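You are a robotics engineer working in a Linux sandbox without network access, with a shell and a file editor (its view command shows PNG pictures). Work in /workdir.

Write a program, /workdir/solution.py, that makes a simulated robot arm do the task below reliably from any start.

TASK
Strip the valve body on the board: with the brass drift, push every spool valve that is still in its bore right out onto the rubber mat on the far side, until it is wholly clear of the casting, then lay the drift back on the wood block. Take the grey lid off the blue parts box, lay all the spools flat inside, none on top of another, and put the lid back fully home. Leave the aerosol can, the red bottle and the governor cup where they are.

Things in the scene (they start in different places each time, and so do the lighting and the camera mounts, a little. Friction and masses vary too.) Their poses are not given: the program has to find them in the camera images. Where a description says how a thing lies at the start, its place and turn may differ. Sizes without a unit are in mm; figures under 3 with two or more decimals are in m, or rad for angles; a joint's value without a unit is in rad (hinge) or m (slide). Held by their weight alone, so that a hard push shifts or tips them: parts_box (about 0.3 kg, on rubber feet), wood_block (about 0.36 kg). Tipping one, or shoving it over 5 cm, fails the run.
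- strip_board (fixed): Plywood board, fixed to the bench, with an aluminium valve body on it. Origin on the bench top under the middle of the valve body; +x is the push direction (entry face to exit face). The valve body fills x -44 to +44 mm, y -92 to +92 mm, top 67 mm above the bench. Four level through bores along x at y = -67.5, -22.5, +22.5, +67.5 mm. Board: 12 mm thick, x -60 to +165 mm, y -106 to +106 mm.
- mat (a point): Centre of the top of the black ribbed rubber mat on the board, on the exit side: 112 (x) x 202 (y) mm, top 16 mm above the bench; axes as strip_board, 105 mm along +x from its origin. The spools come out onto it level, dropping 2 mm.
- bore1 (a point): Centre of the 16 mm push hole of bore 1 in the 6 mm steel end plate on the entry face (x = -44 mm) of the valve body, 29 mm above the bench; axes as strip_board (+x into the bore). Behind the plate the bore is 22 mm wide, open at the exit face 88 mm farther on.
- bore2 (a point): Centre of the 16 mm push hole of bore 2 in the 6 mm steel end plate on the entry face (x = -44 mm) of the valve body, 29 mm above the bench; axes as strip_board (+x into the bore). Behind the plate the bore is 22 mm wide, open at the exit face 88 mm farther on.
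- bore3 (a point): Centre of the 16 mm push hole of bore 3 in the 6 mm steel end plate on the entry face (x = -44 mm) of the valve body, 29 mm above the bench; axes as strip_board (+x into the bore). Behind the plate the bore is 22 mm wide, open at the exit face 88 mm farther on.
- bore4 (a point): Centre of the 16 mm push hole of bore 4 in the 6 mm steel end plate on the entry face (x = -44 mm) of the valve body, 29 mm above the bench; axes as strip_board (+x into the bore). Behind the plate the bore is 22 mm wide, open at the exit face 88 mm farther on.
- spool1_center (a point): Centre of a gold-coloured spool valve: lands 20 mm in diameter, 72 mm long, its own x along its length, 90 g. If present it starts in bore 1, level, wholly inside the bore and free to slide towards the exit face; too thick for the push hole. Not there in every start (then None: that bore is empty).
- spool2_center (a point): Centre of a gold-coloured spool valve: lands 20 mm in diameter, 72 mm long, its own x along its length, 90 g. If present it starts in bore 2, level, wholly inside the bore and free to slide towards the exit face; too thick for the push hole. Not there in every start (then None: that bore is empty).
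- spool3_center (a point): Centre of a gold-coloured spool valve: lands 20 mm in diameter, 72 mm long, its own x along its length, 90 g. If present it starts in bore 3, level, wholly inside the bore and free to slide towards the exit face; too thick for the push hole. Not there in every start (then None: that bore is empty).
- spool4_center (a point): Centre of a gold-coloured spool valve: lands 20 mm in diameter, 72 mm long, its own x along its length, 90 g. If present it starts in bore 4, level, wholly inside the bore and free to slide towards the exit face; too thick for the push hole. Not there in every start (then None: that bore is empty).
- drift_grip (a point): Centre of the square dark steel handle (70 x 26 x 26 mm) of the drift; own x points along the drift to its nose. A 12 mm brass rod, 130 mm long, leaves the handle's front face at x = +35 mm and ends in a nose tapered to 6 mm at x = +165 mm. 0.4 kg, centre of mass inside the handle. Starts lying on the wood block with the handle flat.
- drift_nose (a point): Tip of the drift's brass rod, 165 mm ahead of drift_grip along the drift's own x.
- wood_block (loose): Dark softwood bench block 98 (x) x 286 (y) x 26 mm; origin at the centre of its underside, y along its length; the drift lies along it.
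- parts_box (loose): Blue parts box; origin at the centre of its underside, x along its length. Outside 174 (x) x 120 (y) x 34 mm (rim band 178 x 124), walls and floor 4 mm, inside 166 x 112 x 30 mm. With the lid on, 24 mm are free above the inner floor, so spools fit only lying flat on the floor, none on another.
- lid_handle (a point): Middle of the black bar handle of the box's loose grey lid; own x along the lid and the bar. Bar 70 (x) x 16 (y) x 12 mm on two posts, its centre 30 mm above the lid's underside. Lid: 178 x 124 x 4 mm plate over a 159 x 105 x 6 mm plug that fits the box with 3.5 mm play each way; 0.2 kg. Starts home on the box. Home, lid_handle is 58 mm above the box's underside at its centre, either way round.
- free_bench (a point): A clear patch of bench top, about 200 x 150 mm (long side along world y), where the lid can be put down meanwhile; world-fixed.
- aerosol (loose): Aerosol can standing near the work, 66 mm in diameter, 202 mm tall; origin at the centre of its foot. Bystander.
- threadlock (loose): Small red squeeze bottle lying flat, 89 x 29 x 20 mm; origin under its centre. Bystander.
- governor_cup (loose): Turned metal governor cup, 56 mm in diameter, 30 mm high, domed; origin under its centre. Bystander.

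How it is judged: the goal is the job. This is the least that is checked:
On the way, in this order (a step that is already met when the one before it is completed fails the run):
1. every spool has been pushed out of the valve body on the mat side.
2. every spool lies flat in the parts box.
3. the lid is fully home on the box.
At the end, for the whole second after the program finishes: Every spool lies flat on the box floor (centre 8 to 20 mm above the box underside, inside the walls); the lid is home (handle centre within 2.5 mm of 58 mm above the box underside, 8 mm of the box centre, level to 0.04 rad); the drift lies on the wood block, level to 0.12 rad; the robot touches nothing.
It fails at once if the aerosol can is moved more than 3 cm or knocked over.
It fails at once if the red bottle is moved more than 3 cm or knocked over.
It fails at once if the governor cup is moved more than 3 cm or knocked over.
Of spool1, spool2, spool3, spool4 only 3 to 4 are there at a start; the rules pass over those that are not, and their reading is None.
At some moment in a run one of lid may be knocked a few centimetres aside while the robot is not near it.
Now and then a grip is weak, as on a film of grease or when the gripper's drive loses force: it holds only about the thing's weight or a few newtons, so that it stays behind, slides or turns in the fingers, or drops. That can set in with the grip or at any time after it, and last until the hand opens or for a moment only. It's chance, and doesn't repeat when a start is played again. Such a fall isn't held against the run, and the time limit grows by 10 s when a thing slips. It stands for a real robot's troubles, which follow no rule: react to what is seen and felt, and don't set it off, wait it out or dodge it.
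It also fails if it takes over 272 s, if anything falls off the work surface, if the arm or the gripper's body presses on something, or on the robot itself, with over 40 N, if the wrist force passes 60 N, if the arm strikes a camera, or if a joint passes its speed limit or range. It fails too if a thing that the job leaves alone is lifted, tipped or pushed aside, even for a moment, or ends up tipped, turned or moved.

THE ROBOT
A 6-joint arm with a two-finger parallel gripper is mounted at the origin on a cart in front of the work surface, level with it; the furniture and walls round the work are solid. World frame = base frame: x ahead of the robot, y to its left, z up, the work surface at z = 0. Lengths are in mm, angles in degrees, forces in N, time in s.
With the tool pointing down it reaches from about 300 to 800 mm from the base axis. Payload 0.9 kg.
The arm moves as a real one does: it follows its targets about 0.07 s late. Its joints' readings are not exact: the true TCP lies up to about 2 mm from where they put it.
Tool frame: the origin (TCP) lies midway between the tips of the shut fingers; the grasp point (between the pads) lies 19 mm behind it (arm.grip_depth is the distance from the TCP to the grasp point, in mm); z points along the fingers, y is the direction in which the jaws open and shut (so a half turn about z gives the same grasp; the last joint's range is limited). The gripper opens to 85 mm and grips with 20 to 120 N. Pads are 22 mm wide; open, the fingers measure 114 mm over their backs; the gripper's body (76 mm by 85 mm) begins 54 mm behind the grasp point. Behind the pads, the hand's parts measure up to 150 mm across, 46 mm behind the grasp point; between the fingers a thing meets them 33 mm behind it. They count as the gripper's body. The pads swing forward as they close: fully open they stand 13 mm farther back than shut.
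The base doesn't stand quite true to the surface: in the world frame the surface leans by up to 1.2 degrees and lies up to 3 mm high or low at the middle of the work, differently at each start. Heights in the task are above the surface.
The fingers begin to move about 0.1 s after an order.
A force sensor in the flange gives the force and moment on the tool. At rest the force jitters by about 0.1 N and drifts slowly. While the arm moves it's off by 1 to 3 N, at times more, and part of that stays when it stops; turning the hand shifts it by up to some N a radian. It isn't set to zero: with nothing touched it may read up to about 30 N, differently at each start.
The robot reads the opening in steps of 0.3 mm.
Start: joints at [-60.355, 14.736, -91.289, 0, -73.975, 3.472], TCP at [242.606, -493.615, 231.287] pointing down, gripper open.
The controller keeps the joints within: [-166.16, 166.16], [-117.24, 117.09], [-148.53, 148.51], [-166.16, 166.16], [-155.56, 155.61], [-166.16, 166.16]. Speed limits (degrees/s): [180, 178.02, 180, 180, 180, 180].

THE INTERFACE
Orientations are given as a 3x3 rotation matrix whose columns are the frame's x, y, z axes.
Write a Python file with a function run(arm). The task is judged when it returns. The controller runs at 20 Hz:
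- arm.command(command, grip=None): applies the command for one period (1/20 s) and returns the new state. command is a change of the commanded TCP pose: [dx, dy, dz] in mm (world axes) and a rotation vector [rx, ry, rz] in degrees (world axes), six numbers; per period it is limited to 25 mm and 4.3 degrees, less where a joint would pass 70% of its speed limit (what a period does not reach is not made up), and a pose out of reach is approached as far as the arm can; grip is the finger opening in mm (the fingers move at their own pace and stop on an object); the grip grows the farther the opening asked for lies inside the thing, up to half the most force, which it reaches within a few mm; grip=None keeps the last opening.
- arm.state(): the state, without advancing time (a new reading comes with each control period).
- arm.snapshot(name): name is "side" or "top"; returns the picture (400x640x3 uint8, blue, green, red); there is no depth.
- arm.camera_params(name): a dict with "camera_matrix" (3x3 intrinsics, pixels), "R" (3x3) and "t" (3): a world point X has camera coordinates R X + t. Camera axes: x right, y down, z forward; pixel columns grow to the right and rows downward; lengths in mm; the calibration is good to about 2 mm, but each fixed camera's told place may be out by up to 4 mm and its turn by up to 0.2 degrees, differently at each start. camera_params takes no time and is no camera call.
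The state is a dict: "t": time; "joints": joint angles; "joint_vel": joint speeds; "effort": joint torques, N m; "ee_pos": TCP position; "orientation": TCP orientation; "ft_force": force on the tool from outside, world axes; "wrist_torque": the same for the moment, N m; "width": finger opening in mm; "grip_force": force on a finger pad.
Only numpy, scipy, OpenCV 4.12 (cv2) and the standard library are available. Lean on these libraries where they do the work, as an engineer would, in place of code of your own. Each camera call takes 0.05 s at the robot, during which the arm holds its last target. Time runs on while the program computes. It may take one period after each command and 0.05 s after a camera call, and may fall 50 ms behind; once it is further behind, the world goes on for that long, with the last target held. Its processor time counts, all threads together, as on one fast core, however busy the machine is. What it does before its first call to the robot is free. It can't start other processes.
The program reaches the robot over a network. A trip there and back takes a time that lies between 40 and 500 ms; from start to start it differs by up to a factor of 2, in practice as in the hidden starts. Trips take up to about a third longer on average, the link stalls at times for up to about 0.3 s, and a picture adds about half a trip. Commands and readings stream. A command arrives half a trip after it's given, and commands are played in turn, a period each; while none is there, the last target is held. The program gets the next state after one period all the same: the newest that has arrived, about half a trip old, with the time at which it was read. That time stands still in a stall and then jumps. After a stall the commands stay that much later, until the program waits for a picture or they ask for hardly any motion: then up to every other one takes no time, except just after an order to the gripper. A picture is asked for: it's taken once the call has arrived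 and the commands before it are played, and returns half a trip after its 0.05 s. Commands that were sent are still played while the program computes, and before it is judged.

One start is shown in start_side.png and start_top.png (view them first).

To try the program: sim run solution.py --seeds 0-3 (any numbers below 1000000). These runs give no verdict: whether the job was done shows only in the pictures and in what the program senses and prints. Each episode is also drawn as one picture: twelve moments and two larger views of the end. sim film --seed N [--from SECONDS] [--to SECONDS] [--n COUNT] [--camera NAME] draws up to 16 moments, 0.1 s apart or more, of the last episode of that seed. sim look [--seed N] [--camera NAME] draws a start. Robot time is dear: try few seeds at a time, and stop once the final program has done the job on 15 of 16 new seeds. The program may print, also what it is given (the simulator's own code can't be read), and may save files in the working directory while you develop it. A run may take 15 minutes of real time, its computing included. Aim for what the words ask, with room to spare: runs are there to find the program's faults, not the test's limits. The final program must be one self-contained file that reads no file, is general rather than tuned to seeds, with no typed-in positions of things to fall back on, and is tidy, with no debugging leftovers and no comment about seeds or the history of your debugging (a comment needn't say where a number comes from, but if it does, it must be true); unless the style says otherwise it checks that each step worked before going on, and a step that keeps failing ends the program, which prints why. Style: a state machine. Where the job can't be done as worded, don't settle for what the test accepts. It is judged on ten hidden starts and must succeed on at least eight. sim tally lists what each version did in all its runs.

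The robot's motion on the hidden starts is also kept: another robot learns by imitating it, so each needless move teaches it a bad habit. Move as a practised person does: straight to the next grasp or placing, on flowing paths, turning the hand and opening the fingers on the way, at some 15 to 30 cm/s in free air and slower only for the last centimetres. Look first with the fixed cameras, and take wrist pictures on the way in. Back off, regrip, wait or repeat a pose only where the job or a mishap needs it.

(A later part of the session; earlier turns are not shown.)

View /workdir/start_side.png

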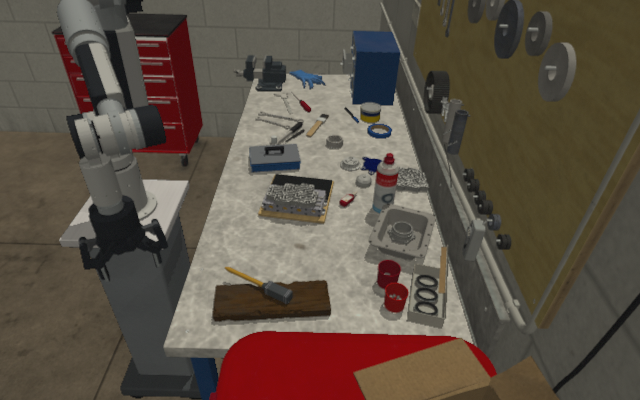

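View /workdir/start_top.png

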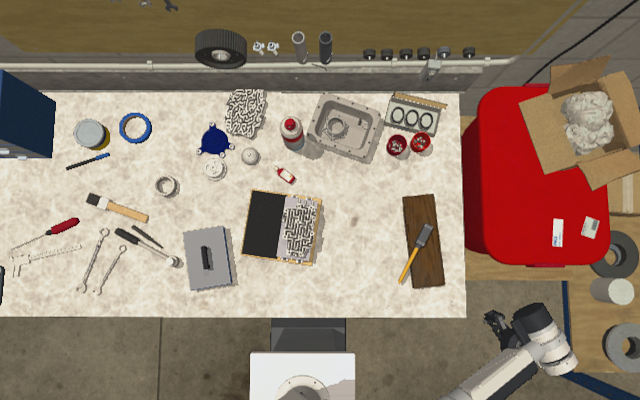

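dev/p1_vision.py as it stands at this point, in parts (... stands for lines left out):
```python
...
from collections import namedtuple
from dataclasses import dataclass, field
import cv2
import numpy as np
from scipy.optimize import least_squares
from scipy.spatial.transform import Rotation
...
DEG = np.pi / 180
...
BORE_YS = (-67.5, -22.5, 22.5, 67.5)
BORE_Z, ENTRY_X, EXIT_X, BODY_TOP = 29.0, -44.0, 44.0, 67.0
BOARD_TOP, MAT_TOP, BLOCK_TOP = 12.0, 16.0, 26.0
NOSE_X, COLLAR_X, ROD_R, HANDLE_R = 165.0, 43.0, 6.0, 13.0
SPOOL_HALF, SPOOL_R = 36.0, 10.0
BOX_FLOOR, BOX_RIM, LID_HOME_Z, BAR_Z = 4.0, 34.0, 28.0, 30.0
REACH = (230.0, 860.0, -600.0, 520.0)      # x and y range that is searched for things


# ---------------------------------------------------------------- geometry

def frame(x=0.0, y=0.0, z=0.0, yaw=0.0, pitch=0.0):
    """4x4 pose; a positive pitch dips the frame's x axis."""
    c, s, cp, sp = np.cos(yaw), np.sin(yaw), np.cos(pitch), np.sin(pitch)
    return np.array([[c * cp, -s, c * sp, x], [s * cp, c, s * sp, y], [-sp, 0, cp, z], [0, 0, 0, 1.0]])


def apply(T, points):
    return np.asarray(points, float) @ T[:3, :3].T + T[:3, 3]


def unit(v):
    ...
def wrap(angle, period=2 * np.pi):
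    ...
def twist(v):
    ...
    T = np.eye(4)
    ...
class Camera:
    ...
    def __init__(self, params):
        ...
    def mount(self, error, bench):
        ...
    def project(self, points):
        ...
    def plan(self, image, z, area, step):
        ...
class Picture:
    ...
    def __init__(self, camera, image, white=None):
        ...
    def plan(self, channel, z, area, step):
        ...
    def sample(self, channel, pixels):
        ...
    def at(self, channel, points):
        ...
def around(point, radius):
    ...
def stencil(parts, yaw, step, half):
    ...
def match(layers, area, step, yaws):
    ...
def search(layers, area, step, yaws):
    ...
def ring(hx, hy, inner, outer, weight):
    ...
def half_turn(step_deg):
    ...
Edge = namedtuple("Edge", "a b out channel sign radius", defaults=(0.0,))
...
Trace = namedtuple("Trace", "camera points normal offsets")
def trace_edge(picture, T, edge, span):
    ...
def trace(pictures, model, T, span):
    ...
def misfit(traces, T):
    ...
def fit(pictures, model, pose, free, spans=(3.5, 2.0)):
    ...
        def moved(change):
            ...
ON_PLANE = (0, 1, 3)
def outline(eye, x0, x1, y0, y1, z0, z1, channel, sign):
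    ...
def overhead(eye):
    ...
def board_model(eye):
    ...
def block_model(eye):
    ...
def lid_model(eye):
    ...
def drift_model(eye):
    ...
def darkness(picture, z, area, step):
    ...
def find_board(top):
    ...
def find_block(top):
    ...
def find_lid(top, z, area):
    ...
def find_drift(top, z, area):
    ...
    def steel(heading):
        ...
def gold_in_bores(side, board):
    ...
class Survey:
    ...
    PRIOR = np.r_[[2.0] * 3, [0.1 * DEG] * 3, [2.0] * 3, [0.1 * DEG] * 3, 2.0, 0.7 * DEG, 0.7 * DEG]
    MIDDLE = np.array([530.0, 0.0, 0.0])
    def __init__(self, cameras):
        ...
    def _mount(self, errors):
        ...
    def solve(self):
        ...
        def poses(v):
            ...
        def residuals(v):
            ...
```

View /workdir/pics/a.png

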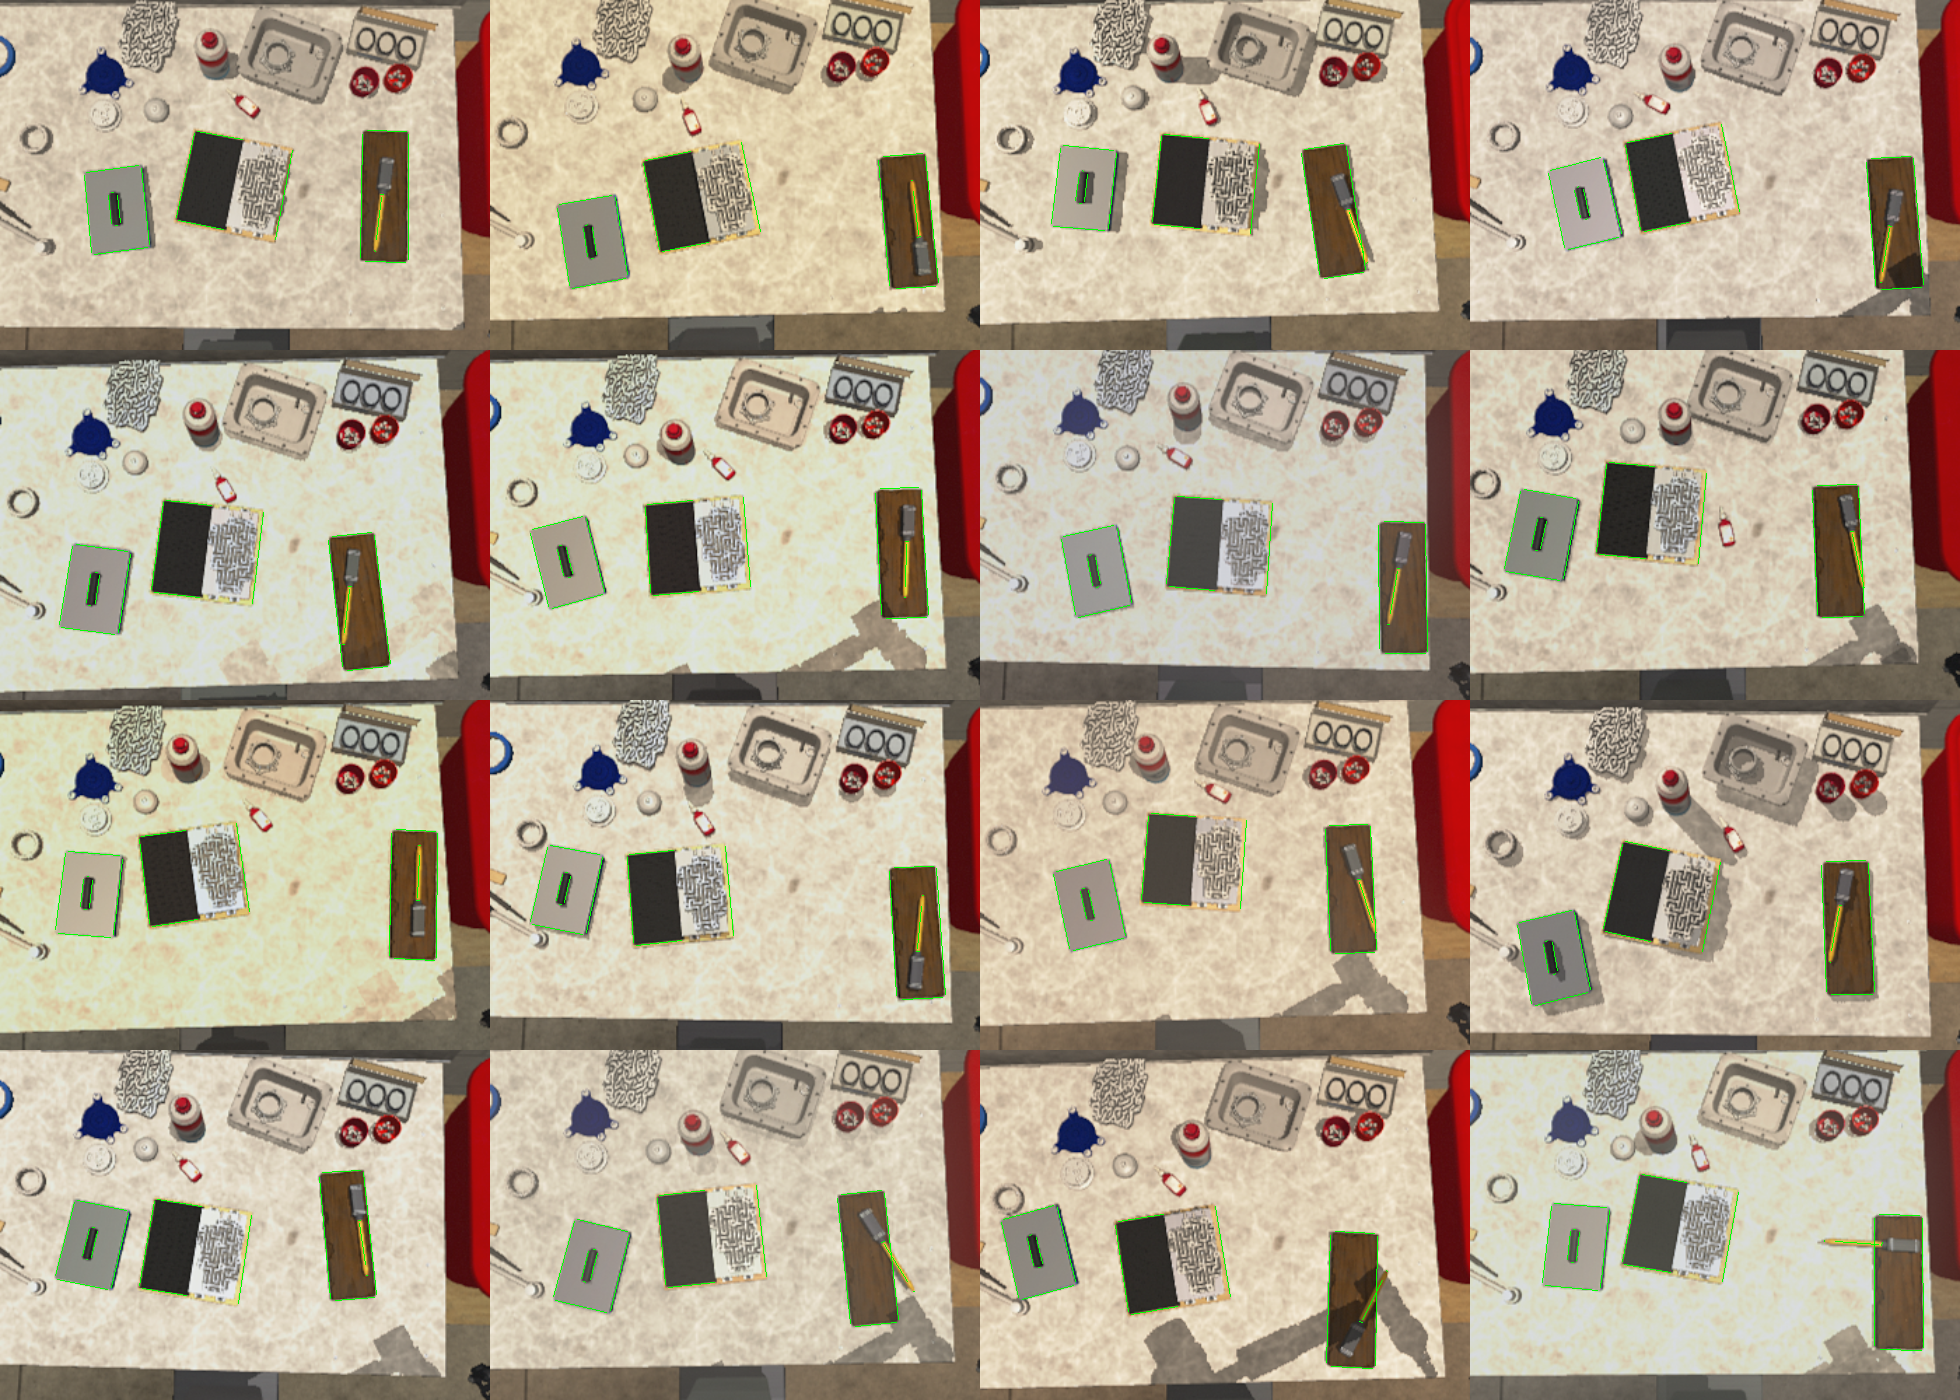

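```bash
cd /workdir; python3 - <<'E'
s=open('dev/p1_vision.py').read()
s=s.replace('''def frame(x=0.0, y=0.0, z=0.0, yaw=0.0, pitch=0.0):
    """4x4 pose; a positive pitch dips the frame's x axis."""
    c, s, cp, sp = np.cos(yaw), np.sin(yaw), np.cos(pitch), np.sin(pitch)
    return np.array([[c * cp, -s, c * sp, x], [s * cp, c, s * sp, y], [-sp, 0, cp, z], [0, 0, 0, 1.0]])
''','''def frame(x=0.0, y=0.0, z=0.0, yaw=0.0, pitch=0.0, roll=0.0):
    """4x4 pose; a positive pitch dips the frame's x axis."""
    c, s, cp, sp = np.cos(yaw), np.sin(yaw), np.cos(pitch), np.sin(pitch)
    T = np.array([[c * cp, -s, c * sp, x], [s * cp, c, s * sp, y], [-sp, 0, cp, z], [0, 0, 0, 1.0]])
    return T @ twist((0, 0, 0, roll, 0, 0)) if roll else T


def numbers(T):
    """x, y, z, yaw, pitch and roll of a 4x4 pose."""
    return np.r_[T[:3, 3], Rotation.from_matrix(T[:3, :3]).as_euler("ZYX")]
''')
open('dev/p1_vision.py','w').write(s)
E
cat > dev/p2_motion.py <<'E'


# ---------------------------------------------------------------- motion

PERIOD = 0.05
FAST, NEAR, ACCELERATION = 270.0, 90.0, 800.0
TURN_LEVER = 200.0                         # mm of path that one rad of turn counts for
FINGERS_DOWN = np.diag([1.0, -1.0, -1.0, 1.0])

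# A hand pose to pass at up to speed; the corner there is rounded over blend mm.
Via = namedtuple("Via", "pose speed blend", defaults=(FAST, 40.0))


def timed_path(points, speeds, blends):
    """One pose per period along the rounded polyline through points, from rest to rest."""
    weights = np.r_[1, 1, 1, [TURN_LEVER] * 3]
    points = np.array(points) * weights
    lengths = np.linalg.norm(np.diff(points, axis=0), axis=1) + 1e-9
    knots, limits = [points[0]], [speeds[0]]
    for i in range(1, len(points)):
        last = i == len(points) - 1
        before = 0 if last else min(blends[i - 1], lengths[i - 1] * (0.8 if i == 1 else 0.5))
        after = 0 if last else min(blends[i - 1], lengths[i] * (0.8 if i == len(points) - 2 else 0.5))
        entry = points[i] + (points[i - 1] - points[i]) * before / lengths[i - 1]
        line = np.linspace(knots[-1], entry, int(np.linalg.norm(entry - knots[-1])) + 4)[1:]
        knots.extend(line)
        limits.extend([speeds[i - 1]] * len(line))
        if not last:
            leave = points[i] + (points[i + 1] - points[i]) * after / lengths[i]
            u = np.linspace(0, 1, int(before + after) + 4)[1:, None]
            knots.extend((1 - u) ** 2 * entry + 2 * u * (1 - u) * points[i] + u ** 2 * leave)
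            limits.extend(speeds[i - 1] + u[:, 0] * (speeds[i] - speeds[i - 1]))
    knots, limits = np.array(knots), np.array(limits, float)
    keep = np.r_[True, np.linalg.norm(np.diff(knots, axis=0), axis=1) > 1e-4]
    knots, limits = knots[keep], limits[keep]
    if len(knots) < 3:
        return points[-1:] / weights
    steps = np.diff(knots, axis=0)
    ds = np.linalg.norm(steps, axis=1)
    bend = 2 * np.linalg.norm(np.diff(unit(steps), axis=0), axis=1) / (ds[1:] + ds[:-1])
    square = np.minimum(limits ** 2, np.r_[0, 1.5 * ACCELERATION / (bend + 1e-9), 0])
    ramp = 2 * ACCELERATION * np.r_[0, np.cumsum(ds)]
    square = np.minimum(np.minimum.accumulate(square - ramp) + ramp,
                        np.minimum.accumulate((square + ramp)[::-1])[::-1] - ramp)
    speed = np.sqrt(np.maximum(square, 0))
    times = np.r_[0, np.cumsum(2 * ds / (speed[1:] + speed[:-1]))]
    ticks = np.linspace(0, times[-1], int(np.ceil(times[-1] / PERIOD)) + 1)[1:]
    return np.array([np.interp(ticks, times, column) for column in knots.T]).T / weights


class Hand:
    """Moves the hand frame: origin at the TCP, x along the tool's x, z up when the fingers point down."""

    def __init__(self, arm, survey):
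        self.arm, self.survey = arm, survey
        self.state = arm.state()
        self.target = self._read()
        self.forces = [self.state["ft_force"]]

    def _read(self):
        T = np.eye(4)
        T[:3, :3], T[:3, 3] = self.state["orientation"], self.state["ee_pos"]
        return T @ FINGERS_DOWN

    @property
    def pose(self):
        """The commanded pose in the bench frame."""
        return np.linalg.inv(self.survey.bench) @ self.target

    @property
    def felt_pose(self):
        """The pose that the joints report, in the bench frame."""
        return np.linalg.inv(self.survey.bench) @ self._read()

    @property
    def width(self):
        return self.state["width"]

    def force(self, count=1):
        return np.mean(self.forces[-count:], axis=0)

    def step(self, pose=None, grip=None):
        target = self.target if pose is None else self.survey.bench @ pose
        turn = Rotation.from_matrix(target[:3, :3] @ self.target[:3, :3].T).as_rotvec(degrees=True)
        self.state = self.arm.command(np.r_[target[:3, 3] - self.target[:3, 3], turn], grip=grip)
        self.target = target
        self.forces = self.forces[-20:] + [self.state["ft_force"]]

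    def wrist_angle(self, pose):
        """Angle of the last joint with the hand at pose, within a half turn either way."""
        return wrap(np.arctan2(pose[1, 3], pose[0, 3]) - np.arctan2(pose[1, 0], pose[0, 0]))

    def plan(self, vias):
        points = []
        for pose in [self.pose] + [via.pose for via in vias]:
            point = numbers(pose)
            point[3] = np.arctan2(point[1], point[0]) - self.wrist_angle(pose)
            points.append(point)
        return [frame(*p) for p in timed_path(points, [v.speed for v in vias], [v.blend for v in vias])]

    def move(self, vias, grip=None, stop=None):
        """Follow the vias; returns False if stop() cut the move short."""
        for pose in self.plan(vias):
            self.step(pose, grip)
            if stop and stop():
                return False
        return True

    def wait(self, periods, grip=None):
        for _ in range(periods):
            self.step(grip=grip)
E
cat > dev/exp1.py <<'E'
import sys,pickle,time
exec(open('dev/p1_vision.py').read()+open('dev/p2_motion.py').read())
np.set_printoptions(precision=2,suppress=True,linewidth=200)
def run(arm):
    cams={n:Camera(arm.camera_params(n)) for n in('top','side')}
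    LOG={'p':{n:arm.camera_params(n) for n in cams},'shots':[],'touch':[]}
    def snap(tag):
        im={n:arm.snapshot(n) for n in cams}; LOG['shots'].append((tag,im,arm.state())); return im
    im=snap('start')
    top,side=[Picture(cams[n],im[n]) for n in('top','side')]
    board=find_board(top); block=find_block(top); lid=find_lid(top,LID_HOME_Z,REACH); drift=find_drift(top,39,around(block,260))
    S=Survey(cams); S.poses=dict(board=board,block=block,lid=lid,drift=drift)
    M=dict(board=board_model,block=block_model,lid=lid_model,drift=drift_model)
    for span in (4,2):
        S.traces={k:trace([top,side],M[k],frame(*p),span) for k,p in S.poses.items()}
        S.solve()
    H=Hand(arm,S)
    def flip(T): return T if abs(H.wrist_angle(T))<np.pi/2 else T@frame(yaw=np.pi)
    def probe(d,dist,v,thr,verbose=False):
        H.wait(10); f0=H.force(4); T=H.pose; d=np.array(d,float); rows=[]
        def stop():
            f=-(H.force()-f0)@d
            rows.append((H.state['t'],(H.pose[:3,3]-T[:3,3])@d,(H.felt_pose[:3,3]-T[:3,3])@d,f,*(H.force()-f0),*H.state['ee_pos']))
            return f>thr
        H.move([Via(frame(*(d*dist))@T,v)],stop=stop); n=len(rows)-1
        if verbose:
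            for _ in range(8): H.step(); stop()
            print(np.array(rows)[max(n-5,0):,:7])
        H.move([Via(T,40)])
        return np.array(rows[n][7:]),rows[n][3]
    B=frame(*S.poses['board'])
    Dm=frame(*S.poses['drift'])
    first=True
    for name,P,z in (('mat',B@frame(110,0,0),16),('lid',frame(*S.poses['lid'])@frame(60,0,-28),38),('front',frame(330,-150,0,0),0),('back',frame(690,-200,0,0),0)):
        P=flip(P)
        H.move([Via(frame(0,0,120-H.pose[2,3])@H.pose),Via(frame(0,0,120)@P),Via(frame(0,0,z+10)@P)],grip=30)
        p,f=probe((0,0,-1),25,8,3,first); first=False
        print(name,p,f,'bench z err',apply(np.linalg.inv(S.bench),p)[2]-z); LOG['touch'].append((name,p,z))
    g=frame(22,0,-6)
    if abs(H.wrist_angle(Dm))>np.pi/2: g=g@frame(yaw=np.pi)
    G=Dm@g
    H.move([Via(frame(0,0,120-H.pose[2,3])@H.pose),Via(frame(0,0,100)@G),Via(frame(0,0,2)@G)],grip=50)
    p,f=probe((0,0,-1),25,8,3,True); e=apply(np.linalg.inv(S.bench),p)[2]-26; print('block',p,e); LOG['touch'].append(('block',p,26-3.1))
    H.move([Via(frame(0,0,e+3.1)@G)])
    H.wait(8); f0=H.force(4); t0=H.state['wrist_torque']
    for i in range(16): H.step(grip=15); print(H.state['t'],H.width,H.state['grip_force'],H.force()-f0)
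    snap('grip')
    H.move([Via(frame(0,0,50)@H.pose)]); H.wait(12); print('lifted',H.force(4)-f0,H.state['wrist_torque']-t0, H.state['orientation'][:,0]); snap('lifted')
    ig=g
    gold=gold_in_bores(side,S.poses['board']); y=BORE_YS[1]
    def at(x,dy=0,dz=0): return frame(0,0,e+3.1)@B@frame(x-NOSE_X,y+dy,29+dz)@ig
    H.move([Via(at(-60,0,40)),Via(at(-60))]); H.wait(10)
    im=snap('pre'); top=Picture(cams['top'],im['top'],top.white)
    Tn=H.felt_pose@np.linalg.inv(ig); pp,_=fit([top],drift_model,numbers(Tn)[:5],ON_PLANE,(4,2))
    print('drift expected in board',numbers(np.linalg.inv(B)@Tn),'seen',numbers(np.linalg.inv(B)@frame(*pp)))
    dy=-numbers(np.linalg.inv(B)@frame(*pp)@frame(165))[1]+y
    H.move([Via(at(-60,dy))])
    p,f=probe(B[:3,0],45,10,6); print('entry',f)
    if f<6:
        H.move([Via(at(-10,dy),30)])
        for d in (B[:3,1],-B[:3,1],(0,0,1),(0,0,-1)):
            T=H.pose; p,f=probe(d,7,3,3,True); print('probe',d,(apply(np.linalg.inv(S.bench),p)-T[:3,3])@d,f)
        f0=H.force(4)
        def pr(): print(H.state['t'],apply(np.linalg.inv(B),H.felt_pose[:3,3]),B[:3,:3].T@(H.force()-f0)); return np.linalg.norm(H.force()-f0)>25
        H.move([Via(at(60,dy),50)],stop=pr); snap('pushed')
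        H.move([Via(at(-60,dy),80)]); snap('back')
    pickle.dump(LOG,open('data/exp1_%d.pkl'%int(abs(LOG['p']['top']['t'][1])*1000),'wb'))
E
sim run dev/exp1.py --seeds 1
```

```text
seed 1: ran (53.85 s, 0.73 s of it while the program computed)
  peaks (forces smoothed over 0.04 s; joint_speed as a share of its limit): {'wrist_N': 21.38, 'joint_speed': 0.31}
  printed:
    [[ 5.84  5.9   4.23 -0.19  0.28 -0.1  -0.19]
     [ 5.89  6.3   4.66 -0.66 -0.34  0.3  -0.66]
     [ 5.94  6.7   5.08 -0.25 -0.45  0.52 -0.25]
     [ 5.99  7.1   5.5  -0.27 -1.31  0.15 -0.27]
     [ 6.04  7.5   5.91 -0.1  -0.06 -0.05 -0.1 ]
     [ 6.08  7.9   6.19  5.19 -0.28 -0.2   5.19]
     [ 6.13  7.9   6.28 10.03 -0.64  0.36 10.03]
     [ 6.18  7.9   6.3  12.45 -1.89 -0.01 12.45]
     [ 6.23  7.9   6.31 13.24 -2.09  0.15 13.24]
     [ 6.29  7.9   6.31 13.49 -2.3   0.26 13.49]
     [ 6.34  7.9   6.31 13.52 -2.49  0.27 13.52]
     [ 6.38  7.9   6.31 13.4  -2.44  0.16 13.4 ]
     [ 6.43  7.9   6.31 13.68 -2.14  0.4  13.68]
     [ 6.49  7.9   6.31 13.38 -2.51  0.08 13.38]]
    mat [503.07  85.13  17.38] 5.186039788561499 bench z err 3.809209442327294
    lid [480.6  268.6   39.98] 3.826411641248156 bench z err 3.36181490554619
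    front [ 330.22 -150.31    4.53] 3.9330063393915693 bench z err 6.064323636075981
    back [ 690.17 -200.34   -1.2 ] 4.584818720512415 bench z err 4.536047317325991
    [[23.14  3.9   2.08  0.03 -0.13  0.55  0.03]
     [23.19  4.3   2.5  -0.13  0.2   0.63 -0.13]
     [23.24  4.7   2.9  -0.16  0.3   0.24 -0.16]
     [23.29  5.1   3.29  0.26  0.4   0.22  0.26]
     [23.33  5.5   3.62  0.19 -0.27  0.24  0.19]
     [23.39  5.9   4.02  3.74 -0.41  0.7   3.74]
     [23.43  5.9   4.07  7.52 -0.09  2.08  7.52]
     [23.49  5.9   4.08  8.11 -0.69  2.52  8.11]
     [23.53  5.9   4.12 10.89 -1.31  3.14 10.89]
     [23.59  5.9   4.13 11.52 -1.02  3.9  11.52]
     [23.64  5.9   4.13 11.57 -1.07  3.8  11.57]
     [23.68  5.9   4.12 11.34 -1.11  4.03 11.34]
     [23.74  5.9   4.13 11.36 -1.02  3.81 11.36]
     [23.79  5.9   4.13 11.56 -1.05  3.95 11.56]]
    block [ 395.81 -439.55   27.46] 4.979172985819876
    24.6333 50.041 0.0 [0.13 0.05 0.11]
    24.6833 50.041 0.0 [0.12 0.18 0.42]
    24.7333 50.041 0.0 [0.18 0.3  0.37]
    24.7917 50.041 0.0 [-0.03  0.18  0.32]
    24.8417 44.208 0.0 [-0.29 -0.19  0.44]
    24.8833 38.068 0.0 [ 0.08 -0.49  0.53]
    24.9333 30.392999999999997 0.34554298035800457 [ 0.36 -0.02  0.48]
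    24.9917 24.56 62.12475299835205 [-0.31 -0.63  3.83]
    25.0417 24.56 61.106518507003784 [ 0.02 -0.36 -2.31]
    25.0917 24.56 61.114375591278076 [ 0.47 -0.54 -2.02]
    25.1333 24.56 61.1125910282135 [-0.05 -0.08 -2.16]
    25.1917 24.56 60.912065505981445 [ 0.62 -0.25  1.27]
    25.2417 24.56 60.905892848968506 [ 0.32 -0.09  1.1 ]
    25.2917 24.56 60.90483784675598 [0.39 0.03 1.07]
    25.3417 24.56 60.905009508132935 [0.27 0.03 1.01]
    25.3917 24.56 60.905020236968994 [-0.04  0.01  1.09]
    lifted [ 0.07 -0.49 -4.04] [-0.   -0.04  0.  ] [ 1.    0.08 -0.01]
    drift expected in board [-224.66  -22.58   36.52    0.     -0.      0.  ] seen [-216.01  -20.88   36.52   -0.     -0.     -0.  ]
    entry 0.5507380618656672
    [[40.37  3.87  2.72  1.26  1.11  0.96 -0.71]
     [40.41  4.02  2.81  1.66  1.49  1.1  -0.37]
     [40.47  4.16  2.94  2.1   1.88  1.42 -0.5 ]
     [40.52  4.31  3.06  2.51  2.27  1.53 -0.83]
     [40.56  4.46  3.17  2.95  2.86  0.75 -0.65]
     [40.62  4.61  3.32  3.54  3.34  1.43 -0.51]
     [40.67  4.61  3.45  3.7   3.53  1.3  -0.42]
     [40.72  4.61  3.6   4.36  4.16  1.48 -0.6 ]
     [40.76  4.61  3.71  4.4   4.22  1.43 -0.67]
     [40.81  4.61  3.84  4.63  4.44  1.48 -0.68]
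     [40.86  4.61  3.9   4.65  4.48  1.34 -0.51]
     [40.91  4.61  3.92  5.01  4.81  1.52 -0.43]
     [40.96  4.61  3.93  5.07  4.91  1.38 -0.53]
     [41.01  4.61  3.94  5.34  5.17  1.45 -0.54]]
    probe [-0.98 -0.18  0.  ] 3.32308703083009 3.541404993538644
    [[42.82  2.54  1.88  1.38 -1.28 -0.69 -0.57]
     [42.86  2.69  1.98  2.   -1.89 -0.78 -0.63]
     [42.92  2.84  2.1   2.26 -2.2  -0.53 -0.61]
     [42.97  2.98  2.21  2.04 -1.89 -0.97 -0.97]
     [43.02  3.13  2.31  2.84 -2.78 -0.59 -0.34]
     [43.06  3.28  2.41  3.04 -2.94 -0.82 -0.53]
     [43.12  3.28  2.54  3.28 -3.22 -0.65 -0.79]
     [43.16  3.28  2.64  3.61 -3.52 -0.83 -0.24]
     [43.21  3.28  2.74  3.47 -3.49 -0.2  -0.49]
     [43.26  3.28  2.79  3.79 -3.77 -0.41 -0.45]
     [43.32  3.28  2.8   4.12 -4.13 -0.33 -0.46]
     [43.37  3.28  2.81  3.82 -3.82 -0.38 -0.35]
     [43.41  3.28  2.83  4.01 -4.02 -0.31 -0.46]
     [43.46  3.28  2.85  4.13 -4.17 -0.17 -0.48]]
    probe [ 0.98  0.18 -0.  ] 2.406644704711601 3.035611294467417
    [[46.46  6.16  6.12  1.5  -0.22  0.75 -1.5 ]
     [46.52  6.26  6.31  1.8  -0.29  0.37 -1.8 ]
     [46.56  6.34  6.4   2.38 -0.34  0.08 -2.38]
     [46.62  6.41  6.53  2.83 -0.31 -0.01 -2.83]
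     [46.67  6.48  6.62  3.   -0.42  0.48 -3.  ]
     [46.71  6.56  6.67  3.18 -0.19  0.23 -3.18]
     [46.76  6.56  6.73  3.39 -0.1   0.55 -3.39]
     [46.82  6.56  6.82  3.37 -0.08  0.37 -3.37]
     [46.86  6.56  6.87  3.66 -0.12  0.62 -3.66]
     [46.91  6.56  6.91  3.64 -0.22  0.51 -3.64]
     [46.97  6.56  6.92  3.54 -0.22  0.31 -3.54]
     [47.02  6.56  6.94  3.63 -0.3   0.73 -3.63]
     [47.06  6.56  6.95  3.65 -0.33  0.58 -3.65]
     [47.12  6.56  6.96  3.68 -0.45  0.27 -3.68]]
    probe (0, 0, 1) 6.670676258797247 3.1830975344567527
    [[48.01  0.23 -1.31  1.6   0.51  0.34  1.6 ]
     [48.07  0.3  -1.15  1.87  0.43  0.09  1.87]
     [48.12  0.38 -1.    2.41  0.31  0.03  2.41]
     [48.17  0.45 -0.87  2.77  0.49 -0.08  2.77]
     [48.21  0.52 -0.77  2.67  1.14  0.14  2.67]
     [48.27  0.6  -0.63  3.21  0.67 -0.34  3.21]
     [48.31  0.6  -0.54  3.42  0.29  0.16  3.42]
     [48.36  0.6  -0.43  3.84  0.5   0.05  3.84]
     [48.42  0.6  -0.32  4.09  0.7   0.03  4.09]
     [48.46  0.6  -0.28  4.11  0.85 -0.05  4.11]
     [48.52  0.6  -0.23  4.3   0.95  0.21  4.3 ]
     [48.56  0.6  -0.21  4.24  0.96 -0.01  4.24]
     [48.62  0.6  -0.17  3.99  0.58 -0.11  3.99]
     [48.67  0.6  -0.14  4.28  0.26 -0.04  4.28]]
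    probe (0, 0, -1) -0.6283760764239048 3.2061296759529156
    48.8083 [-153.28  -23.84   31.16] [-0.18  0.04  0.2 ]
    48.8667 [-153.28  -23.83   31.16] [ 0.16 -0.12  0.33]
    48.9083 [-153.27  -23.81   31.15] [-0.13 -0.79  0.46]
    48.9667 [-152.94  -23.13   30.67] [-1.42  0.25  1.42]
    49.0167 [-151.61  -22.17   29.7 ] [-2.67  0.43  3.16]
    49.0667 [-149.32  -21.64   29.  ] [-2.51  1.23  3.5 ]
    49.1167 [-146.59  -21.6    29.01] [-2.15  0.31  2.59]
    49.1583 [-144.23  -21.87   29.36] [-2.25  0.53  2.52]
    49.2167 [-140.91  -22.33   29.89] [-0.53  0.58  0.36]
    49.2667 [-138.08  -22.59   30.2 ] [-0.79  1.32 -0.6 ]
    49.3167 [-135.33  -22.74   30.38] [-1.4   0.69 -2.2 ]
    49.3583 [-133.11  -22.83   30.5 ] [-1.    1.16 -2.38]
    49.4083 [-130.53  -22.93   30.61] [-0.92  1.15 -3.32]
    49.4583 [-128.01  -23.01   30.71] [-0.97  1.19 -3.26]
    49.5167 [-125.13  -23.07   30.8 ] [-1.54  1.25 -3.74]
    49.5583 [-123.08  -23.1    30.85] [ 0.16  0.88 -4.1 ]
    49.6083 [-120.65  -23.12   30.91] [-0.11  1.96 -4.34]
    49.6667 [-117.83  -23.16   30.98] [-1.09  2.05 -6.22]
    49.7167 [-115.43  -23.22   31.07] [-1.92  1.02 -4.66]
    49.7667 [-113.04  -23.3    31.19] [-1.24  1.3  -4.79]
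    49.8083 [-111.06  -23.37   31.28] [-0.91  0.91 -4.6 ]
    49.8583 [-108.68  -23.45   31.39] [-0.84  1.21 -4.32]
    49.9167 [-105.88  -23.5    31.48] [ 0.11  1.74 -4.18]
    49.9583 [-103.88  -23.53   31.54] [ 0.18  2.13 -4.78]
    50.0167 [-101.08  -23.58   31.59] [-0.35  0.99 -4.58]
    50.0583 [-99.05 -23.6   31.61] [-0.38  1.57 -4.87]
    50.1167 [-96.09 -23.62  31.61] [-0.34  1.43 -5.24]
    50.1583 [-94.03 -23.62  31.6 ] [-0.44  1.04 -3.96]
    50.2083 [-91.57 -23.63  31.6 ] [-0.93  0.8  -5.21]
    50.2667 [-88.71 -23.64  31.61] [-0.15  0.78 -5.22]
seed 1 drawn, picture: /workdir/pics/film_19_1.png
1 run
```

```bash
cd /workdir; python3 - <<'E'
import pickle,glob,cv2,numpy as np
L=pickle.load(open(glob.glob('data/exp1_*')[0],'rb'))
sh={t:im for t,im,s in L['shots']}
R=lambda a:cv2.resize(a,None,fx=4,fy=4,interpolation=cv2.INTER_CUBIC)
rows=[np.hstack([R(sh[t]['top'][140:320,240:480]),R(sh[t]['side'][160:340,170:410])]) for t in('lifted','pre','back')]
cv2.imwrite('pics/a.png',np.vstack(rows))
E
```

View /workdir/pics/a.png

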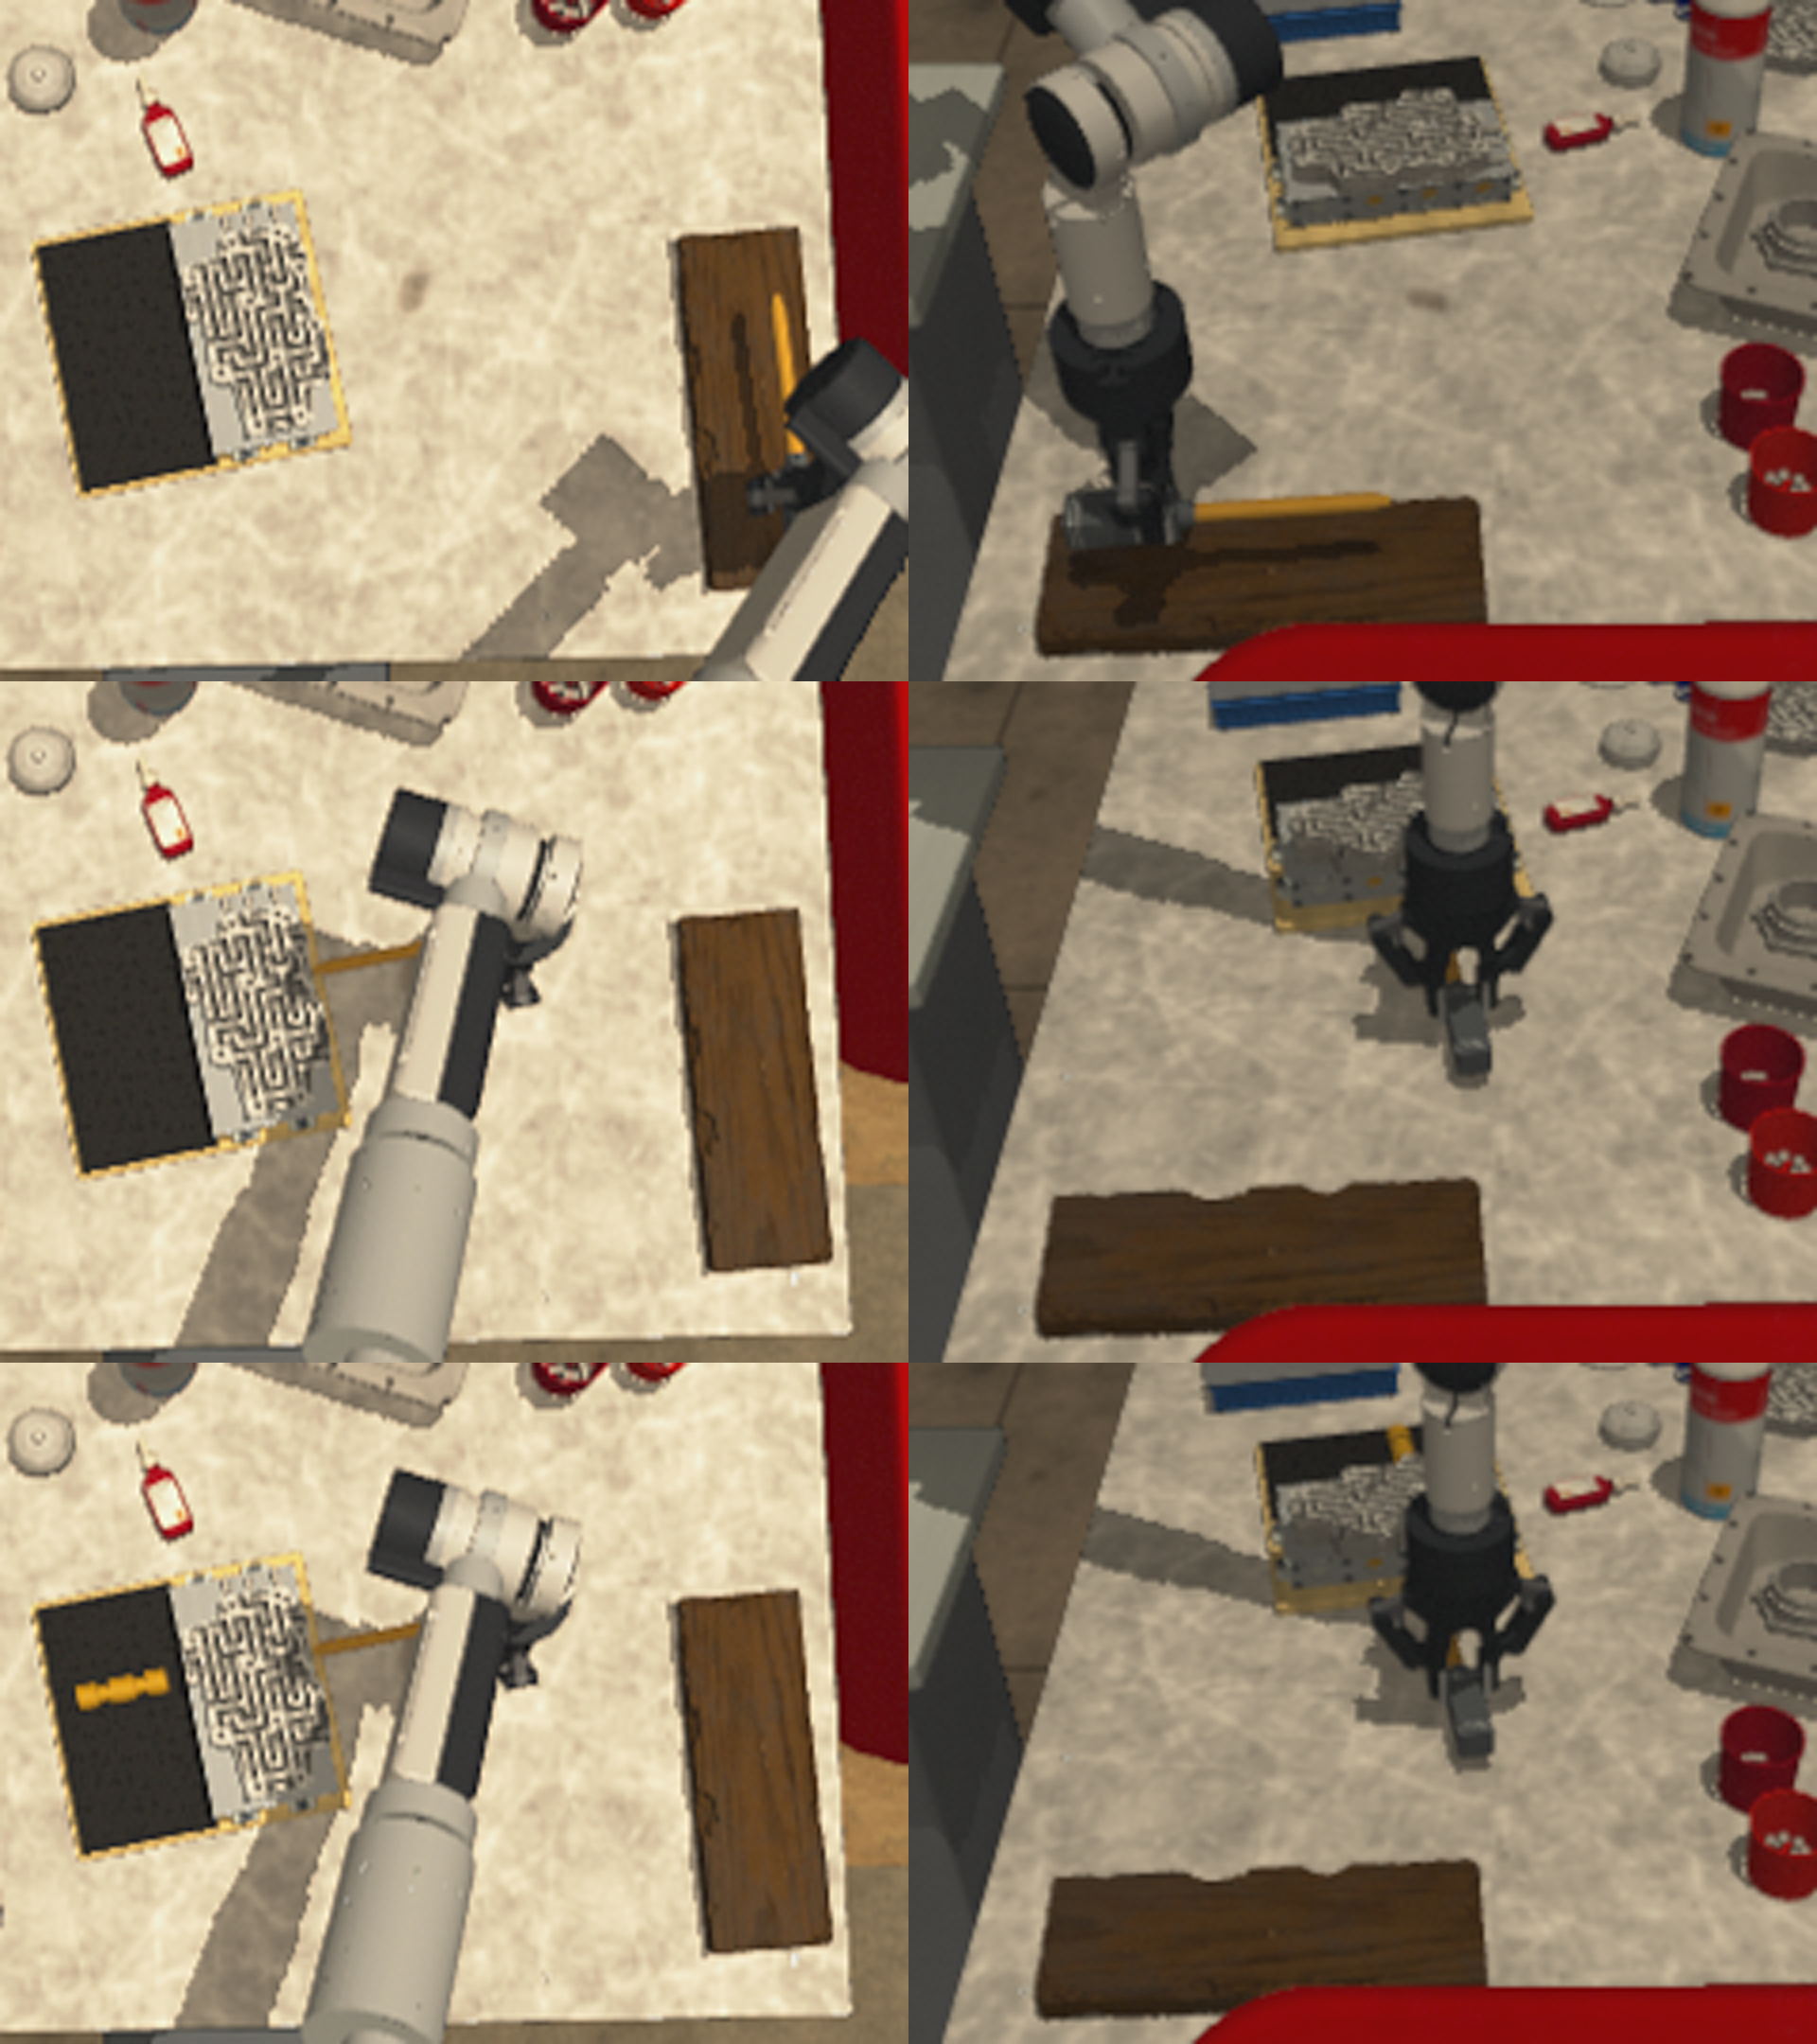

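```bash
cd /workdir; cat > dev/t_dist.py <<'E'
import sys,pickle,time; sys.path.insert(0,'dev')
from p1_vision import *
np.set_printoptions(precision=2,suppress=True,linewidth=200)
# straightness of the bench's front edge and of the wall side
for n,segs in (('top',[((258,y,0),(258,y+100,0)) for y in list(range(-480,-200,100))+list(range(180,880,100))]),('side',[((258,y,0),(258,y+120,0)) for y in range(-450,1100,160)])):
  out=[]
  for i in range(16):
    d=pickle.load(open(f'data/seed{i}.pkl','rb')); c=Camera(d[n+'_p']); p=Picture(c,d[n])
    pts=[]
    for a,b in segs:
        t=trace_edge(p,np.eye(4),Edge(a,b,(-1,0,0),'grey',-1),5)
        if t is None: pts.append((np.nan,np.nan)); continue
        u=c.project(t.points).mean(0); pts.append(u+t.normal*(t.offsets.mean()-u@t.normal))
    pts=np.array(pts); ok=~np.isnan(pts[:,0]); k=0 if n=='top' else 1
    l=np.polyfit(pts[ok,k],pts[ok,1-k],1); out.append(pts[:,1-k]-np.polyval(l,pts[:,k]))
  print(n,pts.T,'\n',np.nanmedian(out,0),np.nanstd(out,0))
E
python3 dev/t_dist.py
```

```text
top [[448.51 414.59 380.2  227.16 194.18 161.36 128.68  96.15  63.76  31.51]
 [320.26 320.66 321.01 321.45 322.1  322.17 322.2  322.19 322.23 322.45]] 
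 [-0.04  0.    0.05  0.03  0.03  0.03 -0.   -0.04 -0.02 -0.02] [0.12 0.15 0.08 0.09 0.11 0.12 0.09 0.09 0.1  0.07]
side [[184.13 197.1  207.63 216.28 223.58 229.86 235.29 240.08 244.18 247.74]
 [310.78 266.13 229.97 199.92 174.63 153.05 134.41 118.17 103.84  91.11]] 
 [-0.05 -0.02  0.06  0.03  0.   -0.    0.03  0.03  0.05 -0.11] [0.06 0.03 0.03 0.07 0.03 0.04 0.06 0.06 0.07 0.18]
```

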